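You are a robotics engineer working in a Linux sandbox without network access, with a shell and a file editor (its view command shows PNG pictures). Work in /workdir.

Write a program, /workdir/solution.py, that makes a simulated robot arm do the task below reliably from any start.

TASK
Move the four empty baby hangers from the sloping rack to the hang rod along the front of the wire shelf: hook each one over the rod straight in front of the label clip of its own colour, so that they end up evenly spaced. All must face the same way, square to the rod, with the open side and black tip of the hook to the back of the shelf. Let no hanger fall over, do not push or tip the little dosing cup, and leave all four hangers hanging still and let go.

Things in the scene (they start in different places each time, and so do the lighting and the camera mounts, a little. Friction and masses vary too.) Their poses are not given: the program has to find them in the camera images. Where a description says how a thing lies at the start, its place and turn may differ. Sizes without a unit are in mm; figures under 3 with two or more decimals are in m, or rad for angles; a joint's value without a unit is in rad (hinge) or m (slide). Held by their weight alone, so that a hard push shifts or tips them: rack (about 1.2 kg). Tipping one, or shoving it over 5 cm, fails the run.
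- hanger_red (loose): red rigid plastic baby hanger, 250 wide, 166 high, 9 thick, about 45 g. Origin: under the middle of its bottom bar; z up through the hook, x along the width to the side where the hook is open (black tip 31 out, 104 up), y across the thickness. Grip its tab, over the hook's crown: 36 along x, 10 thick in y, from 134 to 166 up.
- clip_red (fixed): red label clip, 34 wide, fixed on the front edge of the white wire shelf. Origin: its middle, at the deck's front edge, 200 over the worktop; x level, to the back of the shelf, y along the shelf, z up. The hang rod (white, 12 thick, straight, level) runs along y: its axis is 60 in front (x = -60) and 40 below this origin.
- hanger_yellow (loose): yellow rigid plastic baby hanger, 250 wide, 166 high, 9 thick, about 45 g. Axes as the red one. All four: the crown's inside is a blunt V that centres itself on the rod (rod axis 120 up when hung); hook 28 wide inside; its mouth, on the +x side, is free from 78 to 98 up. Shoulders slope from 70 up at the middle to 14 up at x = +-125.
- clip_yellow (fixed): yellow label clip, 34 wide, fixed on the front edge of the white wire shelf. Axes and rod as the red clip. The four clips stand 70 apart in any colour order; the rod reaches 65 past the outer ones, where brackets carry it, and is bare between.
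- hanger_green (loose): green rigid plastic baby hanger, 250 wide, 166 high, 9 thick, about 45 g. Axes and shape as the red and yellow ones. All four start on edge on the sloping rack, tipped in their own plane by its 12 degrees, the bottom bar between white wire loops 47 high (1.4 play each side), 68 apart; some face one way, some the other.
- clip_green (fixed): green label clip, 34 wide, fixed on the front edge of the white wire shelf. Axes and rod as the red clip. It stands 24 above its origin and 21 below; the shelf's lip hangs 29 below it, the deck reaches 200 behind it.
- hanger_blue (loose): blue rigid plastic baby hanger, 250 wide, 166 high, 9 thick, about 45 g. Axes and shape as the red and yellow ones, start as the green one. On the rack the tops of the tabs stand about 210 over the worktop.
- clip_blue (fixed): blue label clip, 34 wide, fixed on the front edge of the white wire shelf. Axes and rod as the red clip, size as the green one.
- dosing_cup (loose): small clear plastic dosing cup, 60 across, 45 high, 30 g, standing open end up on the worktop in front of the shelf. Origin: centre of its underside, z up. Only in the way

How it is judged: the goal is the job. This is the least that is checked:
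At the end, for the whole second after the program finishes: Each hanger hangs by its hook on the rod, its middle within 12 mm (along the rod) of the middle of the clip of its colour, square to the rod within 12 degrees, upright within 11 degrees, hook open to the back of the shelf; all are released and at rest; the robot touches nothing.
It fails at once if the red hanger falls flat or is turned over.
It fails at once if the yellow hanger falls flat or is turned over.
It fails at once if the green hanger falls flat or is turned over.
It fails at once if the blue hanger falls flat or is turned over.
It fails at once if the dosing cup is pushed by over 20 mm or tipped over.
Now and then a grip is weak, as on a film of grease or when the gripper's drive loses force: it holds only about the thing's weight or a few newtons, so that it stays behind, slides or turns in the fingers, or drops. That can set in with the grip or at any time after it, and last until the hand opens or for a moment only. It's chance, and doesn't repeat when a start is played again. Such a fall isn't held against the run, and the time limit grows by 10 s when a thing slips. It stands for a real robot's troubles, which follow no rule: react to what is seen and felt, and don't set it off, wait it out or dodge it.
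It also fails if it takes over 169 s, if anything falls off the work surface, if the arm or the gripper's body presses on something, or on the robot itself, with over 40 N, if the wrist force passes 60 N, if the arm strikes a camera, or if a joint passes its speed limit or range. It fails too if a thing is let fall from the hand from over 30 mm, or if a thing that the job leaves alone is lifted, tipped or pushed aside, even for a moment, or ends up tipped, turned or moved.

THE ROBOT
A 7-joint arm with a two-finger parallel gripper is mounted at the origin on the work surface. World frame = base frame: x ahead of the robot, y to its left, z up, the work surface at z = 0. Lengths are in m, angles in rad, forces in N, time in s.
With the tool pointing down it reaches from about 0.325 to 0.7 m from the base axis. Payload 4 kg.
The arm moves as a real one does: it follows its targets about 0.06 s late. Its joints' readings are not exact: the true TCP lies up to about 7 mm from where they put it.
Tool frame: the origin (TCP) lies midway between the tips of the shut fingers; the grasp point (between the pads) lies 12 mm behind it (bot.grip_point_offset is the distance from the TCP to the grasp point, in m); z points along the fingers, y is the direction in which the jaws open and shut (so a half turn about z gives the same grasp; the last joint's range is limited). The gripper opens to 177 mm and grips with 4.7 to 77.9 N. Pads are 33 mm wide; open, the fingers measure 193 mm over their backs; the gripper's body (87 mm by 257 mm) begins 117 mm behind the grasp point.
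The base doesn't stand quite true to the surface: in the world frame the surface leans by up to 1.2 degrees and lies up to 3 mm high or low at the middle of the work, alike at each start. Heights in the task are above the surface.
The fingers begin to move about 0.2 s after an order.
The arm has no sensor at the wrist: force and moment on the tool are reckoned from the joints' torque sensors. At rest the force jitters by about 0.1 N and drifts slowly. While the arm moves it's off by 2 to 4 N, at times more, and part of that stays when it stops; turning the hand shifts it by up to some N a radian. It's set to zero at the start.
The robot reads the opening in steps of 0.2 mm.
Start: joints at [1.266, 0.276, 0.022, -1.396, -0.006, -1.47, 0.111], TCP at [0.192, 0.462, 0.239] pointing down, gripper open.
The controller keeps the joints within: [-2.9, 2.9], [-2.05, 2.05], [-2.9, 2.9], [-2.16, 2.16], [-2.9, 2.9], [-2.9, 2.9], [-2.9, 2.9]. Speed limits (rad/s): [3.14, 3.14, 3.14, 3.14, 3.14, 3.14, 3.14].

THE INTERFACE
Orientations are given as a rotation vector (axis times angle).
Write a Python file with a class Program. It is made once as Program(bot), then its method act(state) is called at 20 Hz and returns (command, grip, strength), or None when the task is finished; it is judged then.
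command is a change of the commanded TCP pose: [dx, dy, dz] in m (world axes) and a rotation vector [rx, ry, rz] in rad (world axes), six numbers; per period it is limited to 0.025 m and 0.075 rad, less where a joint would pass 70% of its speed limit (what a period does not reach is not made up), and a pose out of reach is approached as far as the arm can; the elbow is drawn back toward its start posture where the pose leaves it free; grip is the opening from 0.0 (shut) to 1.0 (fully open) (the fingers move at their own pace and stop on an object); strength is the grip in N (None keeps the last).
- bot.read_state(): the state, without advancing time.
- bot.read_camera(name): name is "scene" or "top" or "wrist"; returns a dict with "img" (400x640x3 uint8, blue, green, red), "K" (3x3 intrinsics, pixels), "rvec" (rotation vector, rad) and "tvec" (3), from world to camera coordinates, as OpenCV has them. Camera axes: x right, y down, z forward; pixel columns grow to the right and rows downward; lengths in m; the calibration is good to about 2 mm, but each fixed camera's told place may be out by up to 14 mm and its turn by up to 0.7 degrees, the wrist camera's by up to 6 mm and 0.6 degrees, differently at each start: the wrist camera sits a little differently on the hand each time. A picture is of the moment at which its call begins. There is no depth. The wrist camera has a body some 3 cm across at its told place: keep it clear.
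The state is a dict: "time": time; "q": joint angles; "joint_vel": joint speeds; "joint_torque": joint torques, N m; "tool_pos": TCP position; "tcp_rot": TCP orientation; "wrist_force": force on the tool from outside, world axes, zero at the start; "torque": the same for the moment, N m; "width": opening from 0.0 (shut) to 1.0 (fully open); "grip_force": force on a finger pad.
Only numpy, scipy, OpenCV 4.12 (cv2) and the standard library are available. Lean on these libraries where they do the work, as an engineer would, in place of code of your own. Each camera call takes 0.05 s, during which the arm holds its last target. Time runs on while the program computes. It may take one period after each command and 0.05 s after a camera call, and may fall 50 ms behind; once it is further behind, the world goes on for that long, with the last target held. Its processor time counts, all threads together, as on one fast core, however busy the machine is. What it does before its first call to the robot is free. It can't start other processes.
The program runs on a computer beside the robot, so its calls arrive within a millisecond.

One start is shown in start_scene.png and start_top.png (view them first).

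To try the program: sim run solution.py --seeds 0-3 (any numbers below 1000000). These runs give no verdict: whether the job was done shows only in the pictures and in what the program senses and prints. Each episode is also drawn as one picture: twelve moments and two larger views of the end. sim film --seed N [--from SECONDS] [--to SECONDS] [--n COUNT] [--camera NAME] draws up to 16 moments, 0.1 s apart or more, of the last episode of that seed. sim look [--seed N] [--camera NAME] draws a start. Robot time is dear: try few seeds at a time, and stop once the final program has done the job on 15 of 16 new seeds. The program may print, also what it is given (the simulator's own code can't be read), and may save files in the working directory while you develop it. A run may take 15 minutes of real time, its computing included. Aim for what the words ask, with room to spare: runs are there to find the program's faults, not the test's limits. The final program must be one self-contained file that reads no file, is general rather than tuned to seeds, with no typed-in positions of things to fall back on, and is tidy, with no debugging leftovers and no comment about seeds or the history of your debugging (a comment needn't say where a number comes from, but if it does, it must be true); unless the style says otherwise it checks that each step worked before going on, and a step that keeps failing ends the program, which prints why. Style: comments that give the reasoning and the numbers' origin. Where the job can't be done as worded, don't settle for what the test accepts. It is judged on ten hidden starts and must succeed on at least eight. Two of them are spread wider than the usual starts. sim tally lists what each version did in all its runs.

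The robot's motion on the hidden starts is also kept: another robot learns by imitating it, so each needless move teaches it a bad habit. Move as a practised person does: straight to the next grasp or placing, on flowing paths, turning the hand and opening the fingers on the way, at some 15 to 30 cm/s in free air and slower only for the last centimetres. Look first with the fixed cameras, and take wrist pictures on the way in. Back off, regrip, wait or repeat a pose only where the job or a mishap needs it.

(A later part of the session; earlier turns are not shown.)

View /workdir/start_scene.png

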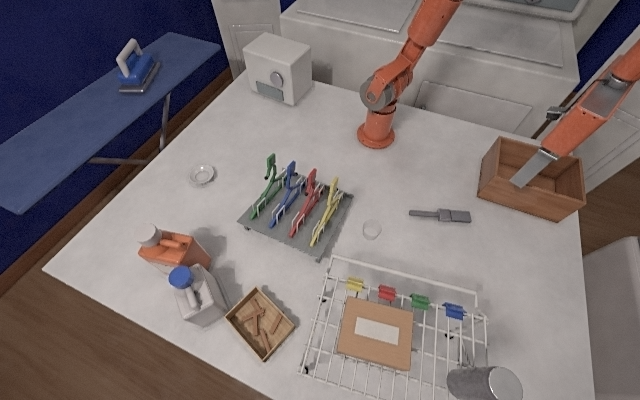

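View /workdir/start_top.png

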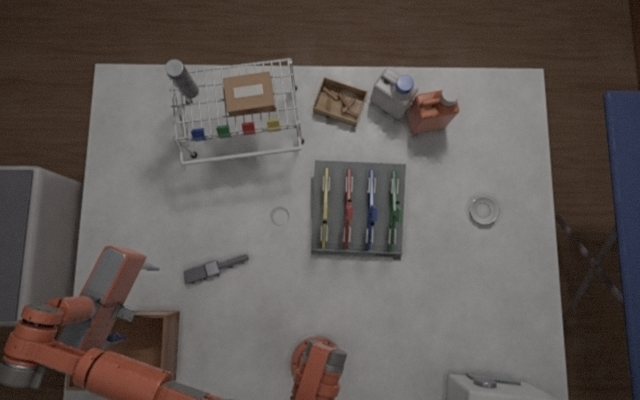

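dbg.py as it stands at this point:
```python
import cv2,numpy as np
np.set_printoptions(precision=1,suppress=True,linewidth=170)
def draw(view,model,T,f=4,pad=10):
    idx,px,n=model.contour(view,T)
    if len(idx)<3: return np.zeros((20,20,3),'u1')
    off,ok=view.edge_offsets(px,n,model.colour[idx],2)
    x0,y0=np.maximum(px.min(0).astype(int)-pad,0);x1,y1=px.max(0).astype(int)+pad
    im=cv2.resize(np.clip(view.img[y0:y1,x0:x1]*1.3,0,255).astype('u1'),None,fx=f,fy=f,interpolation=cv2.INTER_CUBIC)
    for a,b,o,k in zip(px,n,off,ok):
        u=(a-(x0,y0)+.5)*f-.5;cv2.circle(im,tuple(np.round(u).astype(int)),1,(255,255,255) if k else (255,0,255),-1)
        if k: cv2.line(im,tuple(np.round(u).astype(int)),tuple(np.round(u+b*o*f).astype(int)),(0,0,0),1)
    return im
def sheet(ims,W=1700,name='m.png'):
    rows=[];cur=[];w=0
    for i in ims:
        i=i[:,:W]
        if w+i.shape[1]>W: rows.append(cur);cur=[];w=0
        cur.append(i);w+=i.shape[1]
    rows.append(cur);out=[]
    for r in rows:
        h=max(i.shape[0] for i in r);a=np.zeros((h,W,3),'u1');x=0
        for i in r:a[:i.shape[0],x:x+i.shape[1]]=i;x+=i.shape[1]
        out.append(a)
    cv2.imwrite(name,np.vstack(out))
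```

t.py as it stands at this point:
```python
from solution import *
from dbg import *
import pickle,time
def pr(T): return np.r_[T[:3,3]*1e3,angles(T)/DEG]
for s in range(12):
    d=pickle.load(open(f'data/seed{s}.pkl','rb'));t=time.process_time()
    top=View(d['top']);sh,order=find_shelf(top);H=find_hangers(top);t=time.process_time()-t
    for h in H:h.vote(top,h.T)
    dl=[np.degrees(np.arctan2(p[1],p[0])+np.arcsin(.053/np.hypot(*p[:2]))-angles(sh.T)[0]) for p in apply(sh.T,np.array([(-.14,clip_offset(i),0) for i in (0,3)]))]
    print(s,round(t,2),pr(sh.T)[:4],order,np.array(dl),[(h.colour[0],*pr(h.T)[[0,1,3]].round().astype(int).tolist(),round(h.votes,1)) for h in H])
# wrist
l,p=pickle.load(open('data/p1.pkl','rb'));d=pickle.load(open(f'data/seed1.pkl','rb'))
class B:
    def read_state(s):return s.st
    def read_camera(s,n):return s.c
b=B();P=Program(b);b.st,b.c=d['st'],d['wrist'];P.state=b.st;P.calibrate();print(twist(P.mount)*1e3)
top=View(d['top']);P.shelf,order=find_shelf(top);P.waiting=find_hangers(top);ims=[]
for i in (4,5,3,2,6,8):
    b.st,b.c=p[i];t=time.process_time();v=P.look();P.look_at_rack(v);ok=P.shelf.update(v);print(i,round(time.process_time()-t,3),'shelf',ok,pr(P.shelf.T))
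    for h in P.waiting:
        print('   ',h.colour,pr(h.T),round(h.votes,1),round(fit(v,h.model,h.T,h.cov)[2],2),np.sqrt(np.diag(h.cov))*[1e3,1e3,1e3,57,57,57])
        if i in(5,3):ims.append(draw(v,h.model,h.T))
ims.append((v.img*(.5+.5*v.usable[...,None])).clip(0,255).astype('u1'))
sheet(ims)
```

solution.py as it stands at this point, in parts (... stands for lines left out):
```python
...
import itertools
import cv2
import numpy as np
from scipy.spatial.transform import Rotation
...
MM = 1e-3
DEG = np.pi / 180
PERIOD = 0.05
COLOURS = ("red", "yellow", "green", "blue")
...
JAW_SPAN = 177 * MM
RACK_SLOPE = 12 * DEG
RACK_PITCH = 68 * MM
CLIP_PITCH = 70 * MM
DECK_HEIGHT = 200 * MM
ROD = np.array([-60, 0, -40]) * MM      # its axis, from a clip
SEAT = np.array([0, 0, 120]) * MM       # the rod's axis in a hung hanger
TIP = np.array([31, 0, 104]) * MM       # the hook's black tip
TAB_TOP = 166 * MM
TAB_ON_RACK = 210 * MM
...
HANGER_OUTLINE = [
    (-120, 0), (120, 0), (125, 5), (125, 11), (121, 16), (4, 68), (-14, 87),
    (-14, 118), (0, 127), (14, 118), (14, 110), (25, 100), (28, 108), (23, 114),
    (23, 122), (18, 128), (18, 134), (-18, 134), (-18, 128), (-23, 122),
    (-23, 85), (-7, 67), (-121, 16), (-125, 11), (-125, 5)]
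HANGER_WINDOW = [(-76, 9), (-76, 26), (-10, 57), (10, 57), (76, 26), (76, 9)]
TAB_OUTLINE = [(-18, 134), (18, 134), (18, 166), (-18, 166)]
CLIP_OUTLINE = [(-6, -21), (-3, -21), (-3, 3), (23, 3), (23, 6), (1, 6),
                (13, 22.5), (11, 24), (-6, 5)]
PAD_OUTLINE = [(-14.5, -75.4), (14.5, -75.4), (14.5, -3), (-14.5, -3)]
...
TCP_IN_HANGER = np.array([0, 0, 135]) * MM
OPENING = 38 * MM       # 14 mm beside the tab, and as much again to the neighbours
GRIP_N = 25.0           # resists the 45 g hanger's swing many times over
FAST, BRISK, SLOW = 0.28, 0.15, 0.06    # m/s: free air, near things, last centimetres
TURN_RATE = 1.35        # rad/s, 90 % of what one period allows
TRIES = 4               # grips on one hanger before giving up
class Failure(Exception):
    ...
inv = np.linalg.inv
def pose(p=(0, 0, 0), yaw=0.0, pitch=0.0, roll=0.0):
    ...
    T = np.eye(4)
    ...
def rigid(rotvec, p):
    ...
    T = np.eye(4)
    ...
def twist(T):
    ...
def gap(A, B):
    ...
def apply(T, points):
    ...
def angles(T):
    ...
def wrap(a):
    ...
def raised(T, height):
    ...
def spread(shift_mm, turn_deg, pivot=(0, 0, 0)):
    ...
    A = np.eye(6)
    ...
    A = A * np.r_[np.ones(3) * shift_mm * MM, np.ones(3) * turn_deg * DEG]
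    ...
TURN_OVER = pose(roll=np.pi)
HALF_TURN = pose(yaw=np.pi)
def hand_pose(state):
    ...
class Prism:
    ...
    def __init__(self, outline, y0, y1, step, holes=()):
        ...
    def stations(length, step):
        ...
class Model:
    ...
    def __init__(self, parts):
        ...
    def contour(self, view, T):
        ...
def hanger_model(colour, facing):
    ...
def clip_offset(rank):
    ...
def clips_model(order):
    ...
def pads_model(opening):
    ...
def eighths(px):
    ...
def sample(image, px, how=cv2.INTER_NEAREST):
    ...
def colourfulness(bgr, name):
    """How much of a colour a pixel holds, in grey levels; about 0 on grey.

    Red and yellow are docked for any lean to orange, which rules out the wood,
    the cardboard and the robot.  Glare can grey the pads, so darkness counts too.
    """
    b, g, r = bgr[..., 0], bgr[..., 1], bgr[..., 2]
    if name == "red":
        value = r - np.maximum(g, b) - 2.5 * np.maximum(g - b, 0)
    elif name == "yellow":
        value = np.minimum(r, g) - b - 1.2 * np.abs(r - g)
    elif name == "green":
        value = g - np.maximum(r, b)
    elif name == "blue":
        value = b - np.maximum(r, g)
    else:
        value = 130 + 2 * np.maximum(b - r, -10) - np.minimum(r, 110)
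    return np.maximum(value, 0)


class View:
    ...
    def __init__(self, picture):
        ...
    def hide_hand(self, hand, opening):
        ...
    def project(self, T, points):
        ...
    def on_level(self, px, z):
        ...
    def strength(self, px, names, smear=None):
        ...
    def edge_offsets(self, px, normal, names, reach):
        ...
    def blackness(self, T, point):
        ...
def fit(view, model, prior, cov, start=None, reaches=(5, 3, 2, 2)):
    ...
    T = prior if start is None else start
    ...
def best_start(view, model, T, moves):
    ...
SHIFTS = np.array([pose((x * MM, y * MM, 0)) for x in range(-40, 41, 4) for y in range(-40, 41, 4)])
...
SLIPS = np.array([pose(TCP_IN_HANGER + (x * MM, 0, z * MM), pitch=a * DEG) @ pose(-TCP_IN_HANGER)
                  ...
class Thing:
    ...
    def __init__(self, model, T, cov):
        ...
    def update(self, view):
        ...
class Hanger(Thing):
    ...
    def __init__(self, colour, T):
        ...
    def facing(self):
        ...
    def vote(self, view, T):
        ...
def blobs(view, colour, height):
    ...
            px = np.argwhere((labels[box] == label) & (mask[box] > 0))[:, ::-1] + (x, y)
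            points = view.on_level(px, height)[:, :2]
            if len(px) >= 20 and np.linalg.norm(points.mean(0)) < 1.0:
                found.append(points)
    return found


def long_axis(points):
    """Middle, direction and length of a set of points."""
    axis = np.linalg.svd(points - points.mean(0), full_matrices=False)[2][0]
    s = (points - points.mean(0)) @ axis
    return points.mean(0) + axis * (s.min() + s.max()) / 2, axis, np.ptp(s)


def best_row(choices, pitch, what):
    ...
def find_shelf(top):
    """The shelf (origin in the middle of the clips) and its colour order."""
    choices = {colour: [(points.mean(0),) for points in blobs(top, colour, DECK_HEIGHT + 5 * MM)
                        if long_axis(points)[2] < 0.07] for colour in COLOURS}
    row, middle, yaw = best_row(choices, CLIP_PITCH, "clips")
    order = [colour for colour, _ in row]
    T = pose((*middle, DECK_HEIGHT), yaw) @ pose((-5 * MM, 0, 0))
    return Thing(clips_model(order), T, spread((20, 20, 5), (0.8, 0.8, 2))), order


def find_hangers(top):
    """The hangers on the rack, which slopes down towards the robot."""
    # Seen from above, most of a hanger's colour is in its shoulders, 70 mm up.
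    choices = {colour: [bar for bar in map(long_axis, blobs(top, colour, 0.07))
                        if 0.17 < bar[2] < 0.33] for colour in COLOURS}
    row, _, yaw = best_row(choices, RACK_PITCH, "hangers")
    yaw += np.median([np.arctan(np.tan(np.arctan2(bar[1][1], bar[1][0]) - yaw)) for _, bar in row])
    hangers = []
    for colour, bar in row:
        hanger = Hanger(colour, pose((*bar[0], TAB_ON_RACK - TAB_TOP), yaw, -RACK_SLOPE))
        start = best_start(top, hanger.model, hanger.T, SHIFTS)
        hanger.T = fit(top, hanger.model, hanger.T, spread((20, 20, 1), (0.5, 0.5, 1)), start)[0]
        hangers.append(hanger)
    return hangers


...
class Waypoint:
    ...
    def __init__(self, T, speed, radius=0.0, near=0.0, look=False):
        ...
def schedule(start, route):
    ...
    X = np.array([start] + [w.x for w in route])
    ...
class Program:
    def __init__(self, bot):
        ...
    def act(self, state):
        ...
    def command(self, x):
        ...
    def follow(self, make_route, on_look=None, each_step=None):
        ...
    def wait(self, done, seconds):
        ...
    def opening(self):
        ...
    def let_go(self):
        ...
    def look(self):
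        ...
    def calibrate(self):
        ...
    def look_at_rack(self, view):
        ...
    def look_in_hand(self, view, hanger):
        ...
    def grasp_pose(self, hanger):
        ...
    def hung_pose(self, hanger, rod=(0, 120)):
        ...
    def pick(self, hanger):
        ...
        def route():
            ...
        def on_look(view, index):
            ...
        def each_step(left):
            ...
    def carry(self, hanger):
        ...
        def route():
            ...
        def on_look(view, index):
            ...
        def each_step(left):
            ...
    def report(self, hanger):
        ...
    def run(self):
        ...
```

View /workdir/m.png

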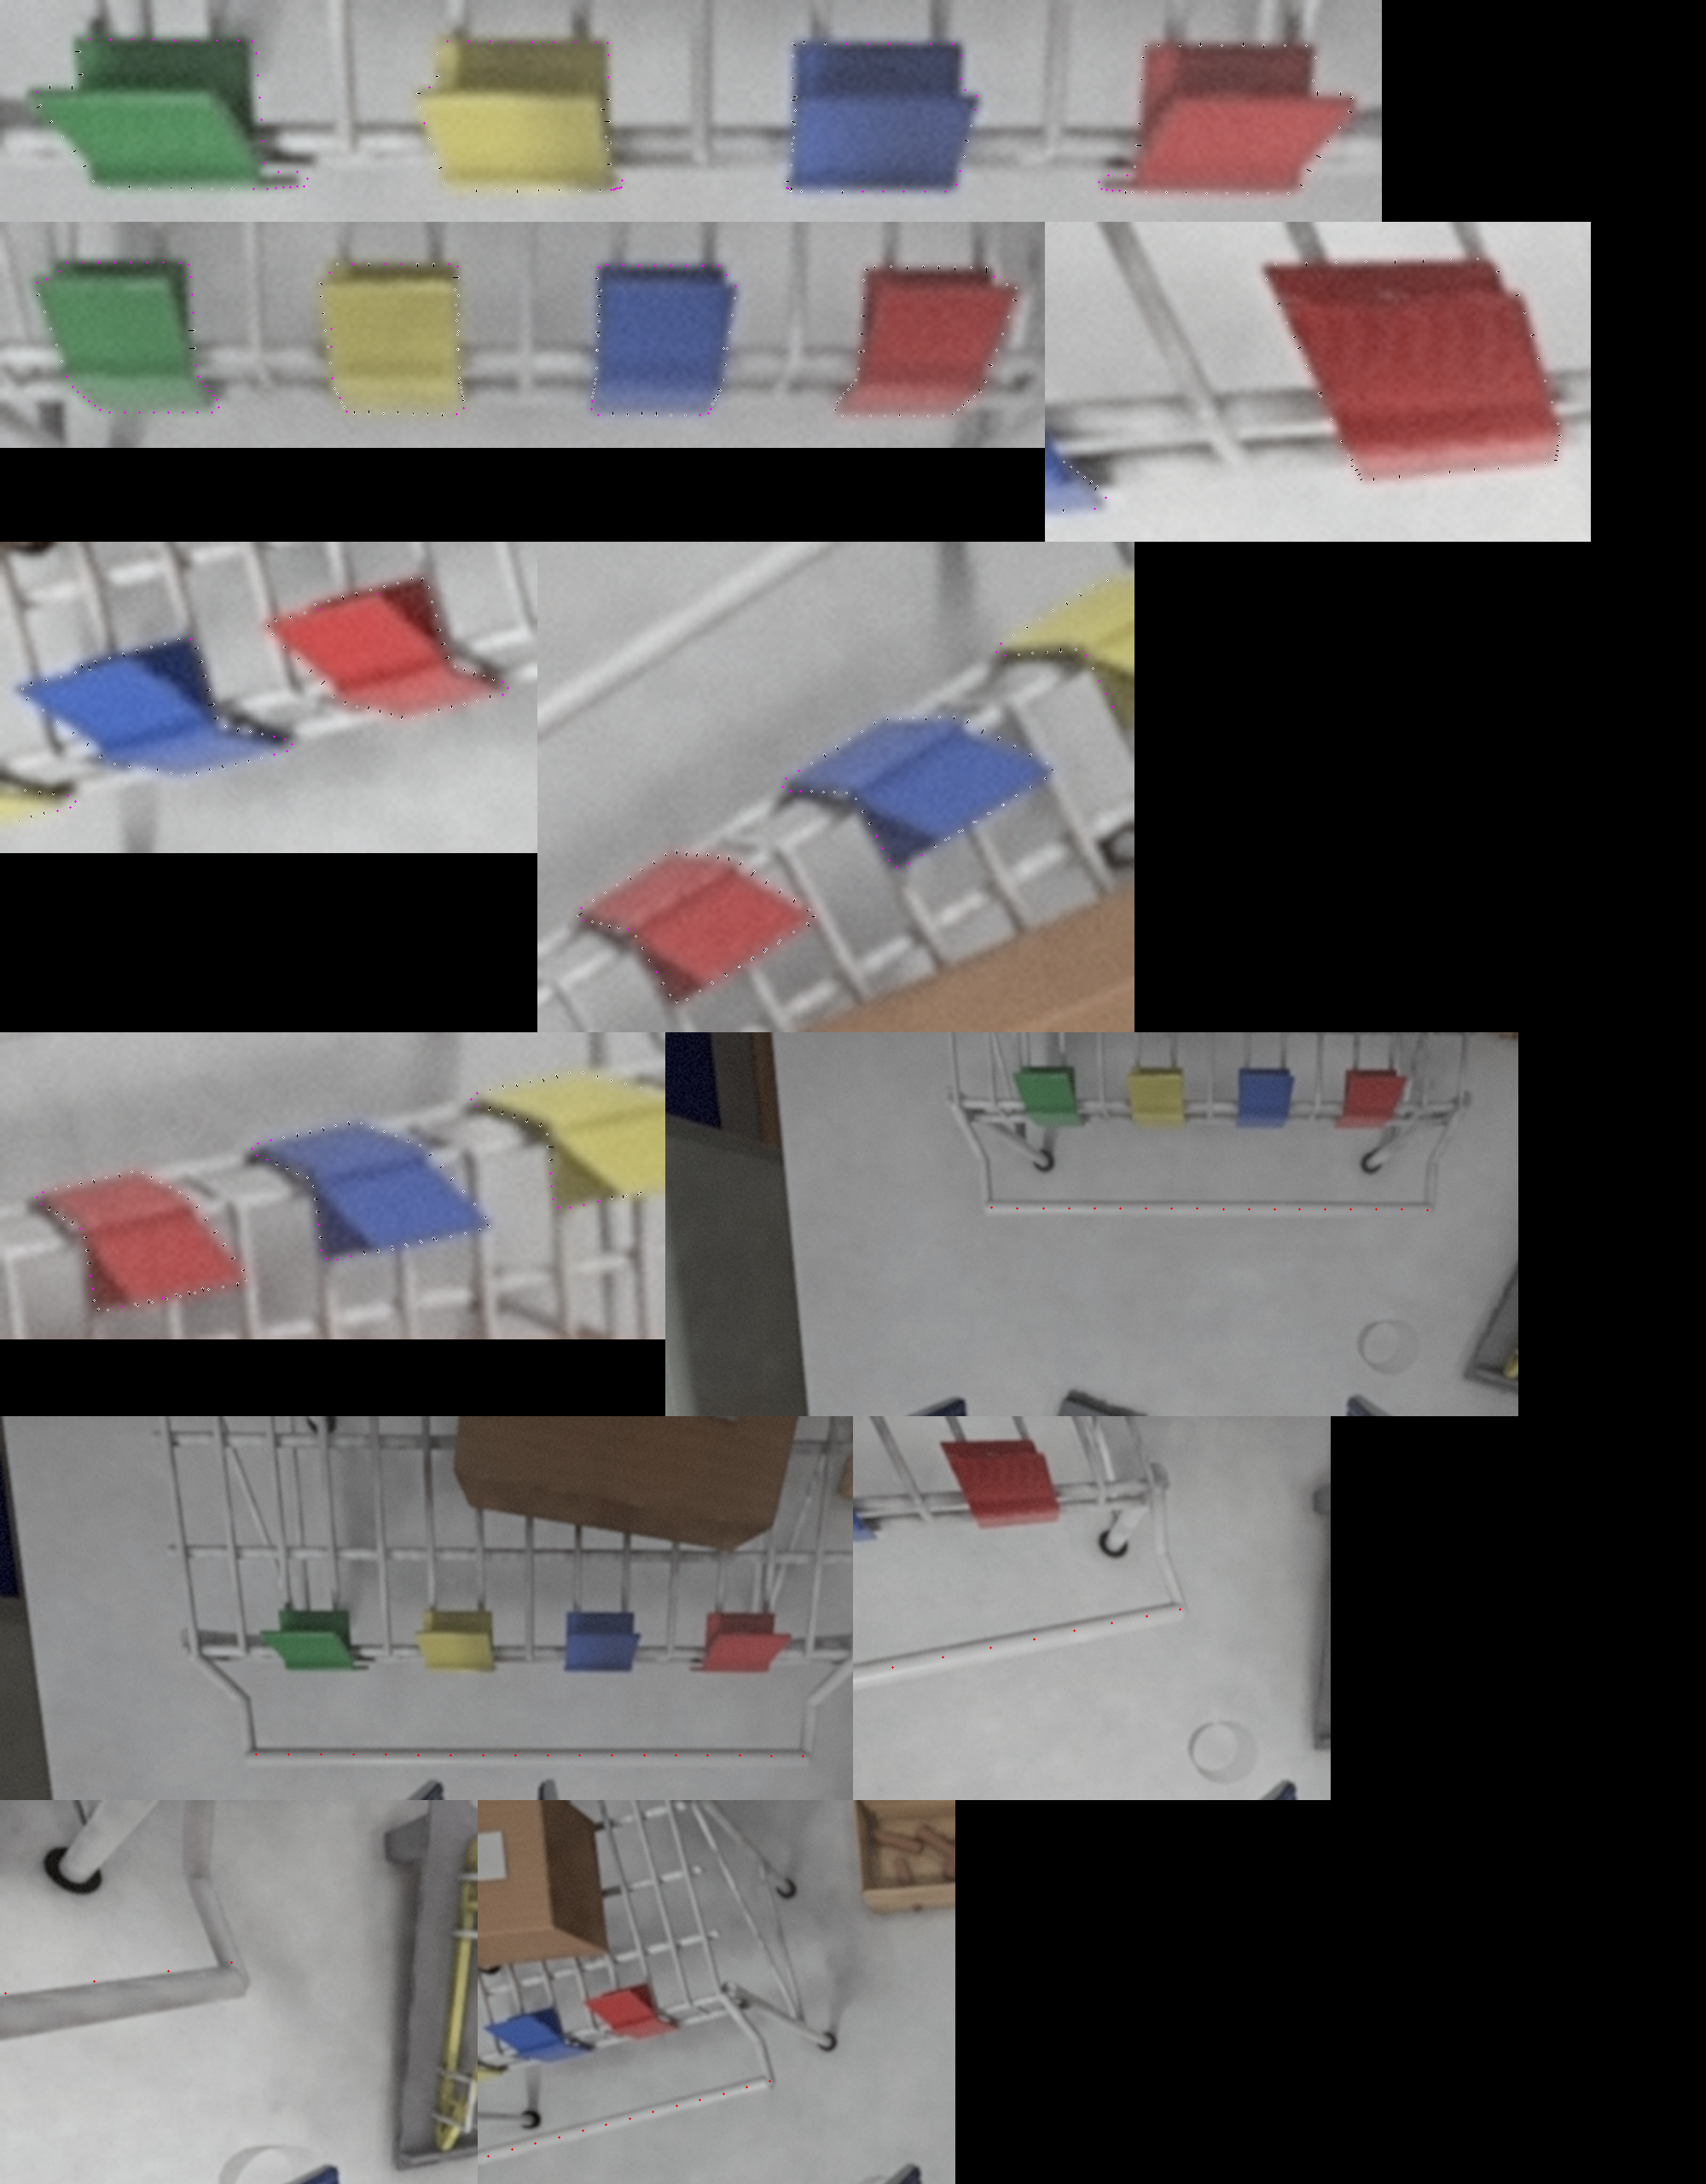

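```bash
cd /workdir; cat > t2.py <<'E'
from solution import *
from dbg import *
import pickle
ims=[]
for s in (0,2,3,4,6,8):
    top=View(pickle.load(open(f'data/seed{s}.pkl','rb'))['top'])
    o=np.zeros((400,640,3))
    for c,k in zip(COLOURS,((0,0,1),(0,1,1),(0,1,0),(1,.5,0))): o+=colourfulness(top.img,c)[...,None]*k*10
    ims.append(cv2.resize(o.clip(0,255).astype('u1')[40:300,120:520],None,fx=2,fy=2,interpolation=0))
sheet(ims)
E
python3 t2.py
```

View /workdir/m.png

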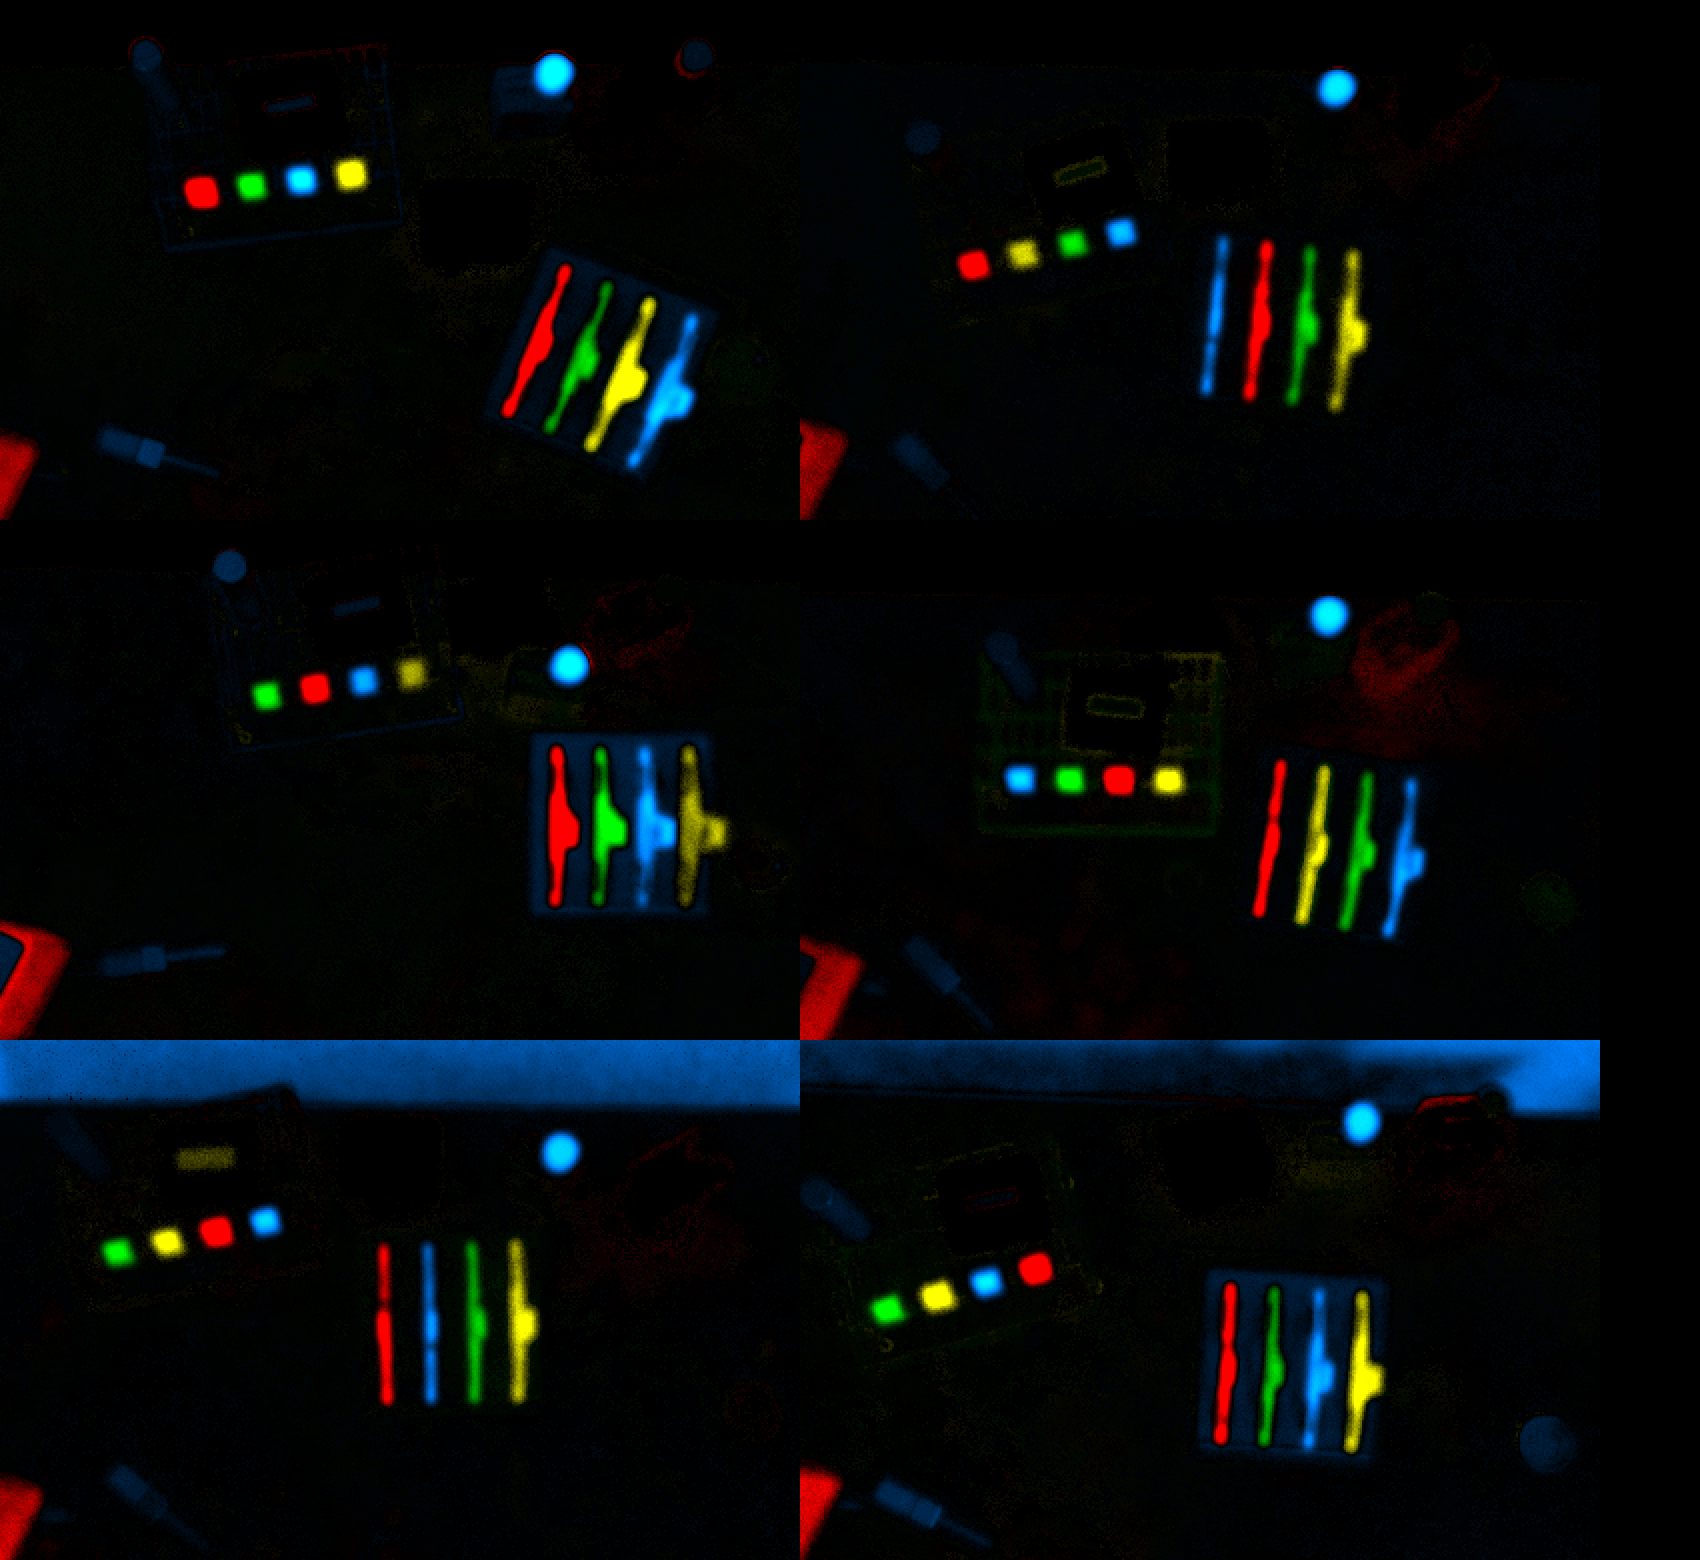

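```bash
cd /workdir; python3 - <<'E'
s=open('solution.py').read()
a=s.index('def blobs');b=s.index('def long_axis')
s=s[:a]+'''def patches(view, colour, height, shortest, longest):
    """A colour's patches of that length, as (middle, direction, length) on a level.

    How strong a colour shows depends on the light, so several thresholds are tried.
    """
    value = cv2.blur(colourfulness(view.img, colour), (3, 3))
    found = []
    for threshold in (7, 11, 17):
        mask = (value > threshold).astype(np.uint8)
        # The rack's wire loops cut a hanger's patch in pieces; join them.
        count, labels, stats, _ = cv2.connectedComponentsWithStats(cv2.dilate(mask, np.ones((5, 5))))
        for label in range(1, count):
            x, y, w, h, area = stats[label]
            if not 100 < area < 4000:
                continue
            box = np.s_[y:y + h, x:x + w]
            px = np.argwhere((labels[box] == label) & (mask[box] > 0))[:, ::-1] + (x, y)
            patch = long_axis(view.on_level(px, height)[:, :2])
            if (shortest < patch[2] < longest and np.linalg.norm(patch[0]) < 1.0
                    and all(np.linalg.norm(patch[0] - other[0]) > 0.008 for other in found)):
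                found.append(patch)
    return found


'''+s[b:]
s=s.replace('''{colour: [(points.mean(0),) for points in blobs(top, colour, DECK_HEIGHT + 5 * MM)
                        if long_axis(points)[2] < 0.07] for colour in COLOURS}''','''{colour: patches(top, colour, DECK_HEIGHT + 5 * MM, 0.02, 0.075) for colour in COLOURS}''')
s=s.replace('''{colour: [bar for bar in map(long_axis, blobs(top, colour, 0.07))
                        if 0.17 < bar[2] < 0.33] for colour in COLOURS}''','''{colour: patches(top, colour, 0.07, 0.19, 0.31) for colour in COLOURS}''')
s=s.replace("b - 1.2 * np.abs(r - g)","b - np.abs(r - g)")
open('solution.py','w').write(s)
E
rm m.png; python3 t.py
```

```text
0 0.11 [675.  149.1 200.    6.6] ['yellow', 'blue', 'green', 'red'] [ 1.9 23. ] [('b', 393, -416, -23, -0.5), ('y', 421, -354, -24, -0.7), ('g', 448, -292, -23, 0.6), ('r', 475, -229, -23, 0.1)]
1 0.09 [564.8 321.5 200.    3.8] ['red', 'blue', 'yellow', 'green'] [28.1 46.2] [('r', 446, -252, -12, 0.7), ('b', 459, -185, -13, -0.7), ('g', 477, -120, -12, 0.9), ('y', 490, -55, -12, -0.8)]
2 0.09 [582.7 199.7 200.   14. ] ['blue', 'green', 'yellow', 'red'] [ 0.  24.5] [('y', 503, -244, -6, -1.0), ('g', 510, -177, -6, 0.9), ('r', 516, -108, -6, 0.6), ('b', 531, -40, -6, -0.3)]
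3 0.09 [678.8  89.  200.   10.3] ['yellow', 'blue', 'red', 'green'] [-8.9 13. ] [('y', 515, -447, 0, -1.0), ('b', 513, -380, 1, -0.9), ('g', 512, -311, 1, 0.5), ('r', 511, -244, 1, 0.3)]
4 0.1 [552.3 147.8 200.   -0.7] ['yellow', 'red', 'green', 'blue'] [14.2 38.5] [('b', 473, -306, -9, -0.1), ('g', 484, -240, -9, 1.0), ('y', 495, -174, -9, 0.0), ('r', 503, -106, -9, 0.7)]
5 0.1 [559.7 323.2 200.    3.6] ['green', 'yellow', 'blue', 'red'] [29. 47.] [('b', 449, -259, -13, -0.4), ('g', 466, -194, -12, 0.9), ('y', 480, -127, -12, -0.3), ('r', 496, -62, -13, 0.5)]
6 0.1 [647.5 269.3 200.   13.2] ['blue', 'red', 'yellow', 'green'] [ 6.4 26.8] [('y', 570, -205, 2, 0.0), ('g', 567, -137, 2, 0.5), ('b', 562, -68, 2, 0.0), ('r', 559, -1, 2, 0.5)]
7 0.1 [606.5 267.6 200.    3.4] ['red', 'blue', 'yellow', 'green'] [20.9 40.2] [('y', 360, -437, -18, -1.0), ('b', 381, -374, -18, -0.9), ('r', 403, -310, -18, 0.4), ('g', 423, -246, -18, 0.7)]
8 0.1 [565.8 300.  200.   17.7] ['red', 'blue', 'yellow', 'green'] [ 7.2 29.7] [('y', 490, -280, -3, -0.2), ('b', 492, -209, -3, -0.2), ('g', 496, -142, -3, 1.0), ('r', 500, -72, -3, 0.5)]
9 0.09 [610.2 282.4 200.   13.8] ['blue', 'yellow', 'green', 'red'] [ 8.5 29.6] [('b', 502, -329, -3, -0.4), ('g', 510, -262, -3, 0.7), ('y', 509, -194, -3, -0.4), ('r', 515, -125, -3, 0.0)]
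10 0.09 [510.5 304.2 200.    3.1] ['red', 'yellow', 'blue', 'green'] [31.  50.2] [('y', 369, -355, -16, -0.6), ('b', 388, -290, -16, -0.6), ('r', 407, -225, -16, 0.6), ('g', 424, -159, -17, 0.4)]
11 0.1 [503.5 108.9 200.   -0.6] ['green', 'yellow', 'red', 'blue'] [ 9.9 38.4] [('b', 435, -399, 0, -0.1), ('y', 435, -330, 0, -0.1), ('g', 436, -263, 0, 0.6), ('r', 435, -195, 0, 0.4)]
[-2.1 -3.7 -1.8 -0.3  1.  -4.4]
4 0.046 shelf True [579.  318.5 194.6   5.    0.    1.3]
    red [ 465.1 -271.8   25.6  -11.6  -12.4    0.9] 0.5 0.89 [0.7 1.1 2.8 0.2 0.3 0.3]
    blue [ 477.9 -202.4   30.4  -11.8  -12.3    0.1] -0.5 0.84 [0.7 0.8 2.9 0.2 0.3 0.2]
    green [ 491.6 -134.9   31.9  -11.6  -12.3    0.3] 0.6 0.87 [0.8 0.5 3.1 0.2 0.3 0.2]
    yellow [496.5 -64.4  61.9 -12.1 -11.9   1. ] 0.0 0.99 [1.6 0.3 9.1 0.1 0.7 0.2]
5 0.02 shelf False [579.  318.5 194.6   5.    0.    1.3]
    red [ 464.4 -273.4   24.5  -11.5  -12.6    1.1] 1.0 0.81 [0.5 0.8 1.7 0.2 0.2 0.2]
    blue [ 476.8 -203.4   29.9  -11.7  -12.4    0.6] -1.4 0.85 [0.6 0.5 1.8 0.2 0.2 0.2]
    green [ 491.5 -135.4   31.9  -11.7  -12.5    0.3] 1.1 0.86 [0.9 0.4 2.9 0.2 0.3 0.2]
    yellow [504.  -66.9  41.1 -12.  -13.3   1. ] 0.0 0.96 [0.6 0.2 2.1 0.1 0.3 0.1]
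3 0.049 shelf False [579.  318.5 194.6   5.    0.    1.3]
    red [ 464.4 -273.4   24.5  -11.5  -12.6    1.1] 1.0 0.36 [0.5 0.8 1.7 0.2 0.2 0.2]
    blue [ 476.8 -203.4   29.9  -11.7  -12.4    0.6] -1.4 0.42 [0.6 0.5 1.8 0.2 0.2 0.2]
    green [ 487.8 -141.6   26.8  -12.   -12.1    1.4] 1.4 0.52 [0.5 1.6 1.4 0.6 0.3 0.4]
    yellow [502.7 -68.2  33.9 -11.9 -12.3   1. ] -0.5 0.85 [0.3 0.8 0.8 0.2 0.1 0.2]
2 0.041 shelf True [573.9 310.1 199.1   5.2  -0.7   1.7]
    red [ 461.9 -273.4   24.9  -11.5  -12.4    1.2] 1.2 0.64 [0.5 1.5 1.3 0.3 0.2 0.3]
    blue [ 475.3 -204.    28.3  -11.7  -12.1    0.6] -1.5 0.59 [0.4 1.3 1.3 0.3 0.2 0.3]
    green [ 487.2 -147.7   14.8  -11.9  -12.2    2. ] 1.9 0.52 [1.4 3.3 4.1 0.6 0.5 0.7]
    yellow [502.8 -67.8  31.9 -11.8 -12.2   1.1] -1.4 0.88 [0.4 0.9 1.3 0.2 0.2 0.2]
6 0.022 shelf False [573.9 310.1 199.1   5.2  -0.7   1.7]
    red [ 461.9 -273.4   24.9  -11.5  -12.4    1.2] 1.2 0.24 [0.5 1.5 1.3 0.3 0.2 0.3]
    blue [ 476.5 -207.5   29.5  -11.8  -12.2    0.7] -1.5 0.78 [0.9 1.1 2.3 0.3 0.3 0.3]
    green [ 487.8 -142.    19.   -12.1  -12.1    1.5] 2.4 0.64 [1.4 1.1 3.5 0.4 0.5 0.4]
    yellow [503.7 -71.3  31.  -11.8 -12.3   0.6] -2.1 0.88 [0.7 0.4 2.  0.2 0.2 0.2]
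8 0.021 shelf True [579.9 310.  200.8   5.   -1.1   1.4]
    red [ 468.5 -275.    25.7  -11.7  -12.2    1. ] 2.2 0.83 [0.6 0.9 2.  0.2 0.2 0.3]
    blue [ 481.4 -206.3   28.2  -12.   -12.1    0.8] -2.5 0.9 [0.7 0.9 2.5 0.2 0.3 0.3]
    green [ 495.5 -139.4   24.3  -11.9  -12.1    0.7] 2.2 0.77 [0.8 0.7 3.3 0.3 0.3 0.2]
    yellow [509.  -69.7  33.3 -11.7 -12.3   0.6] -3.0 0.98 [0.7 0.2 2.4 0.1 0.3 0.1]
```

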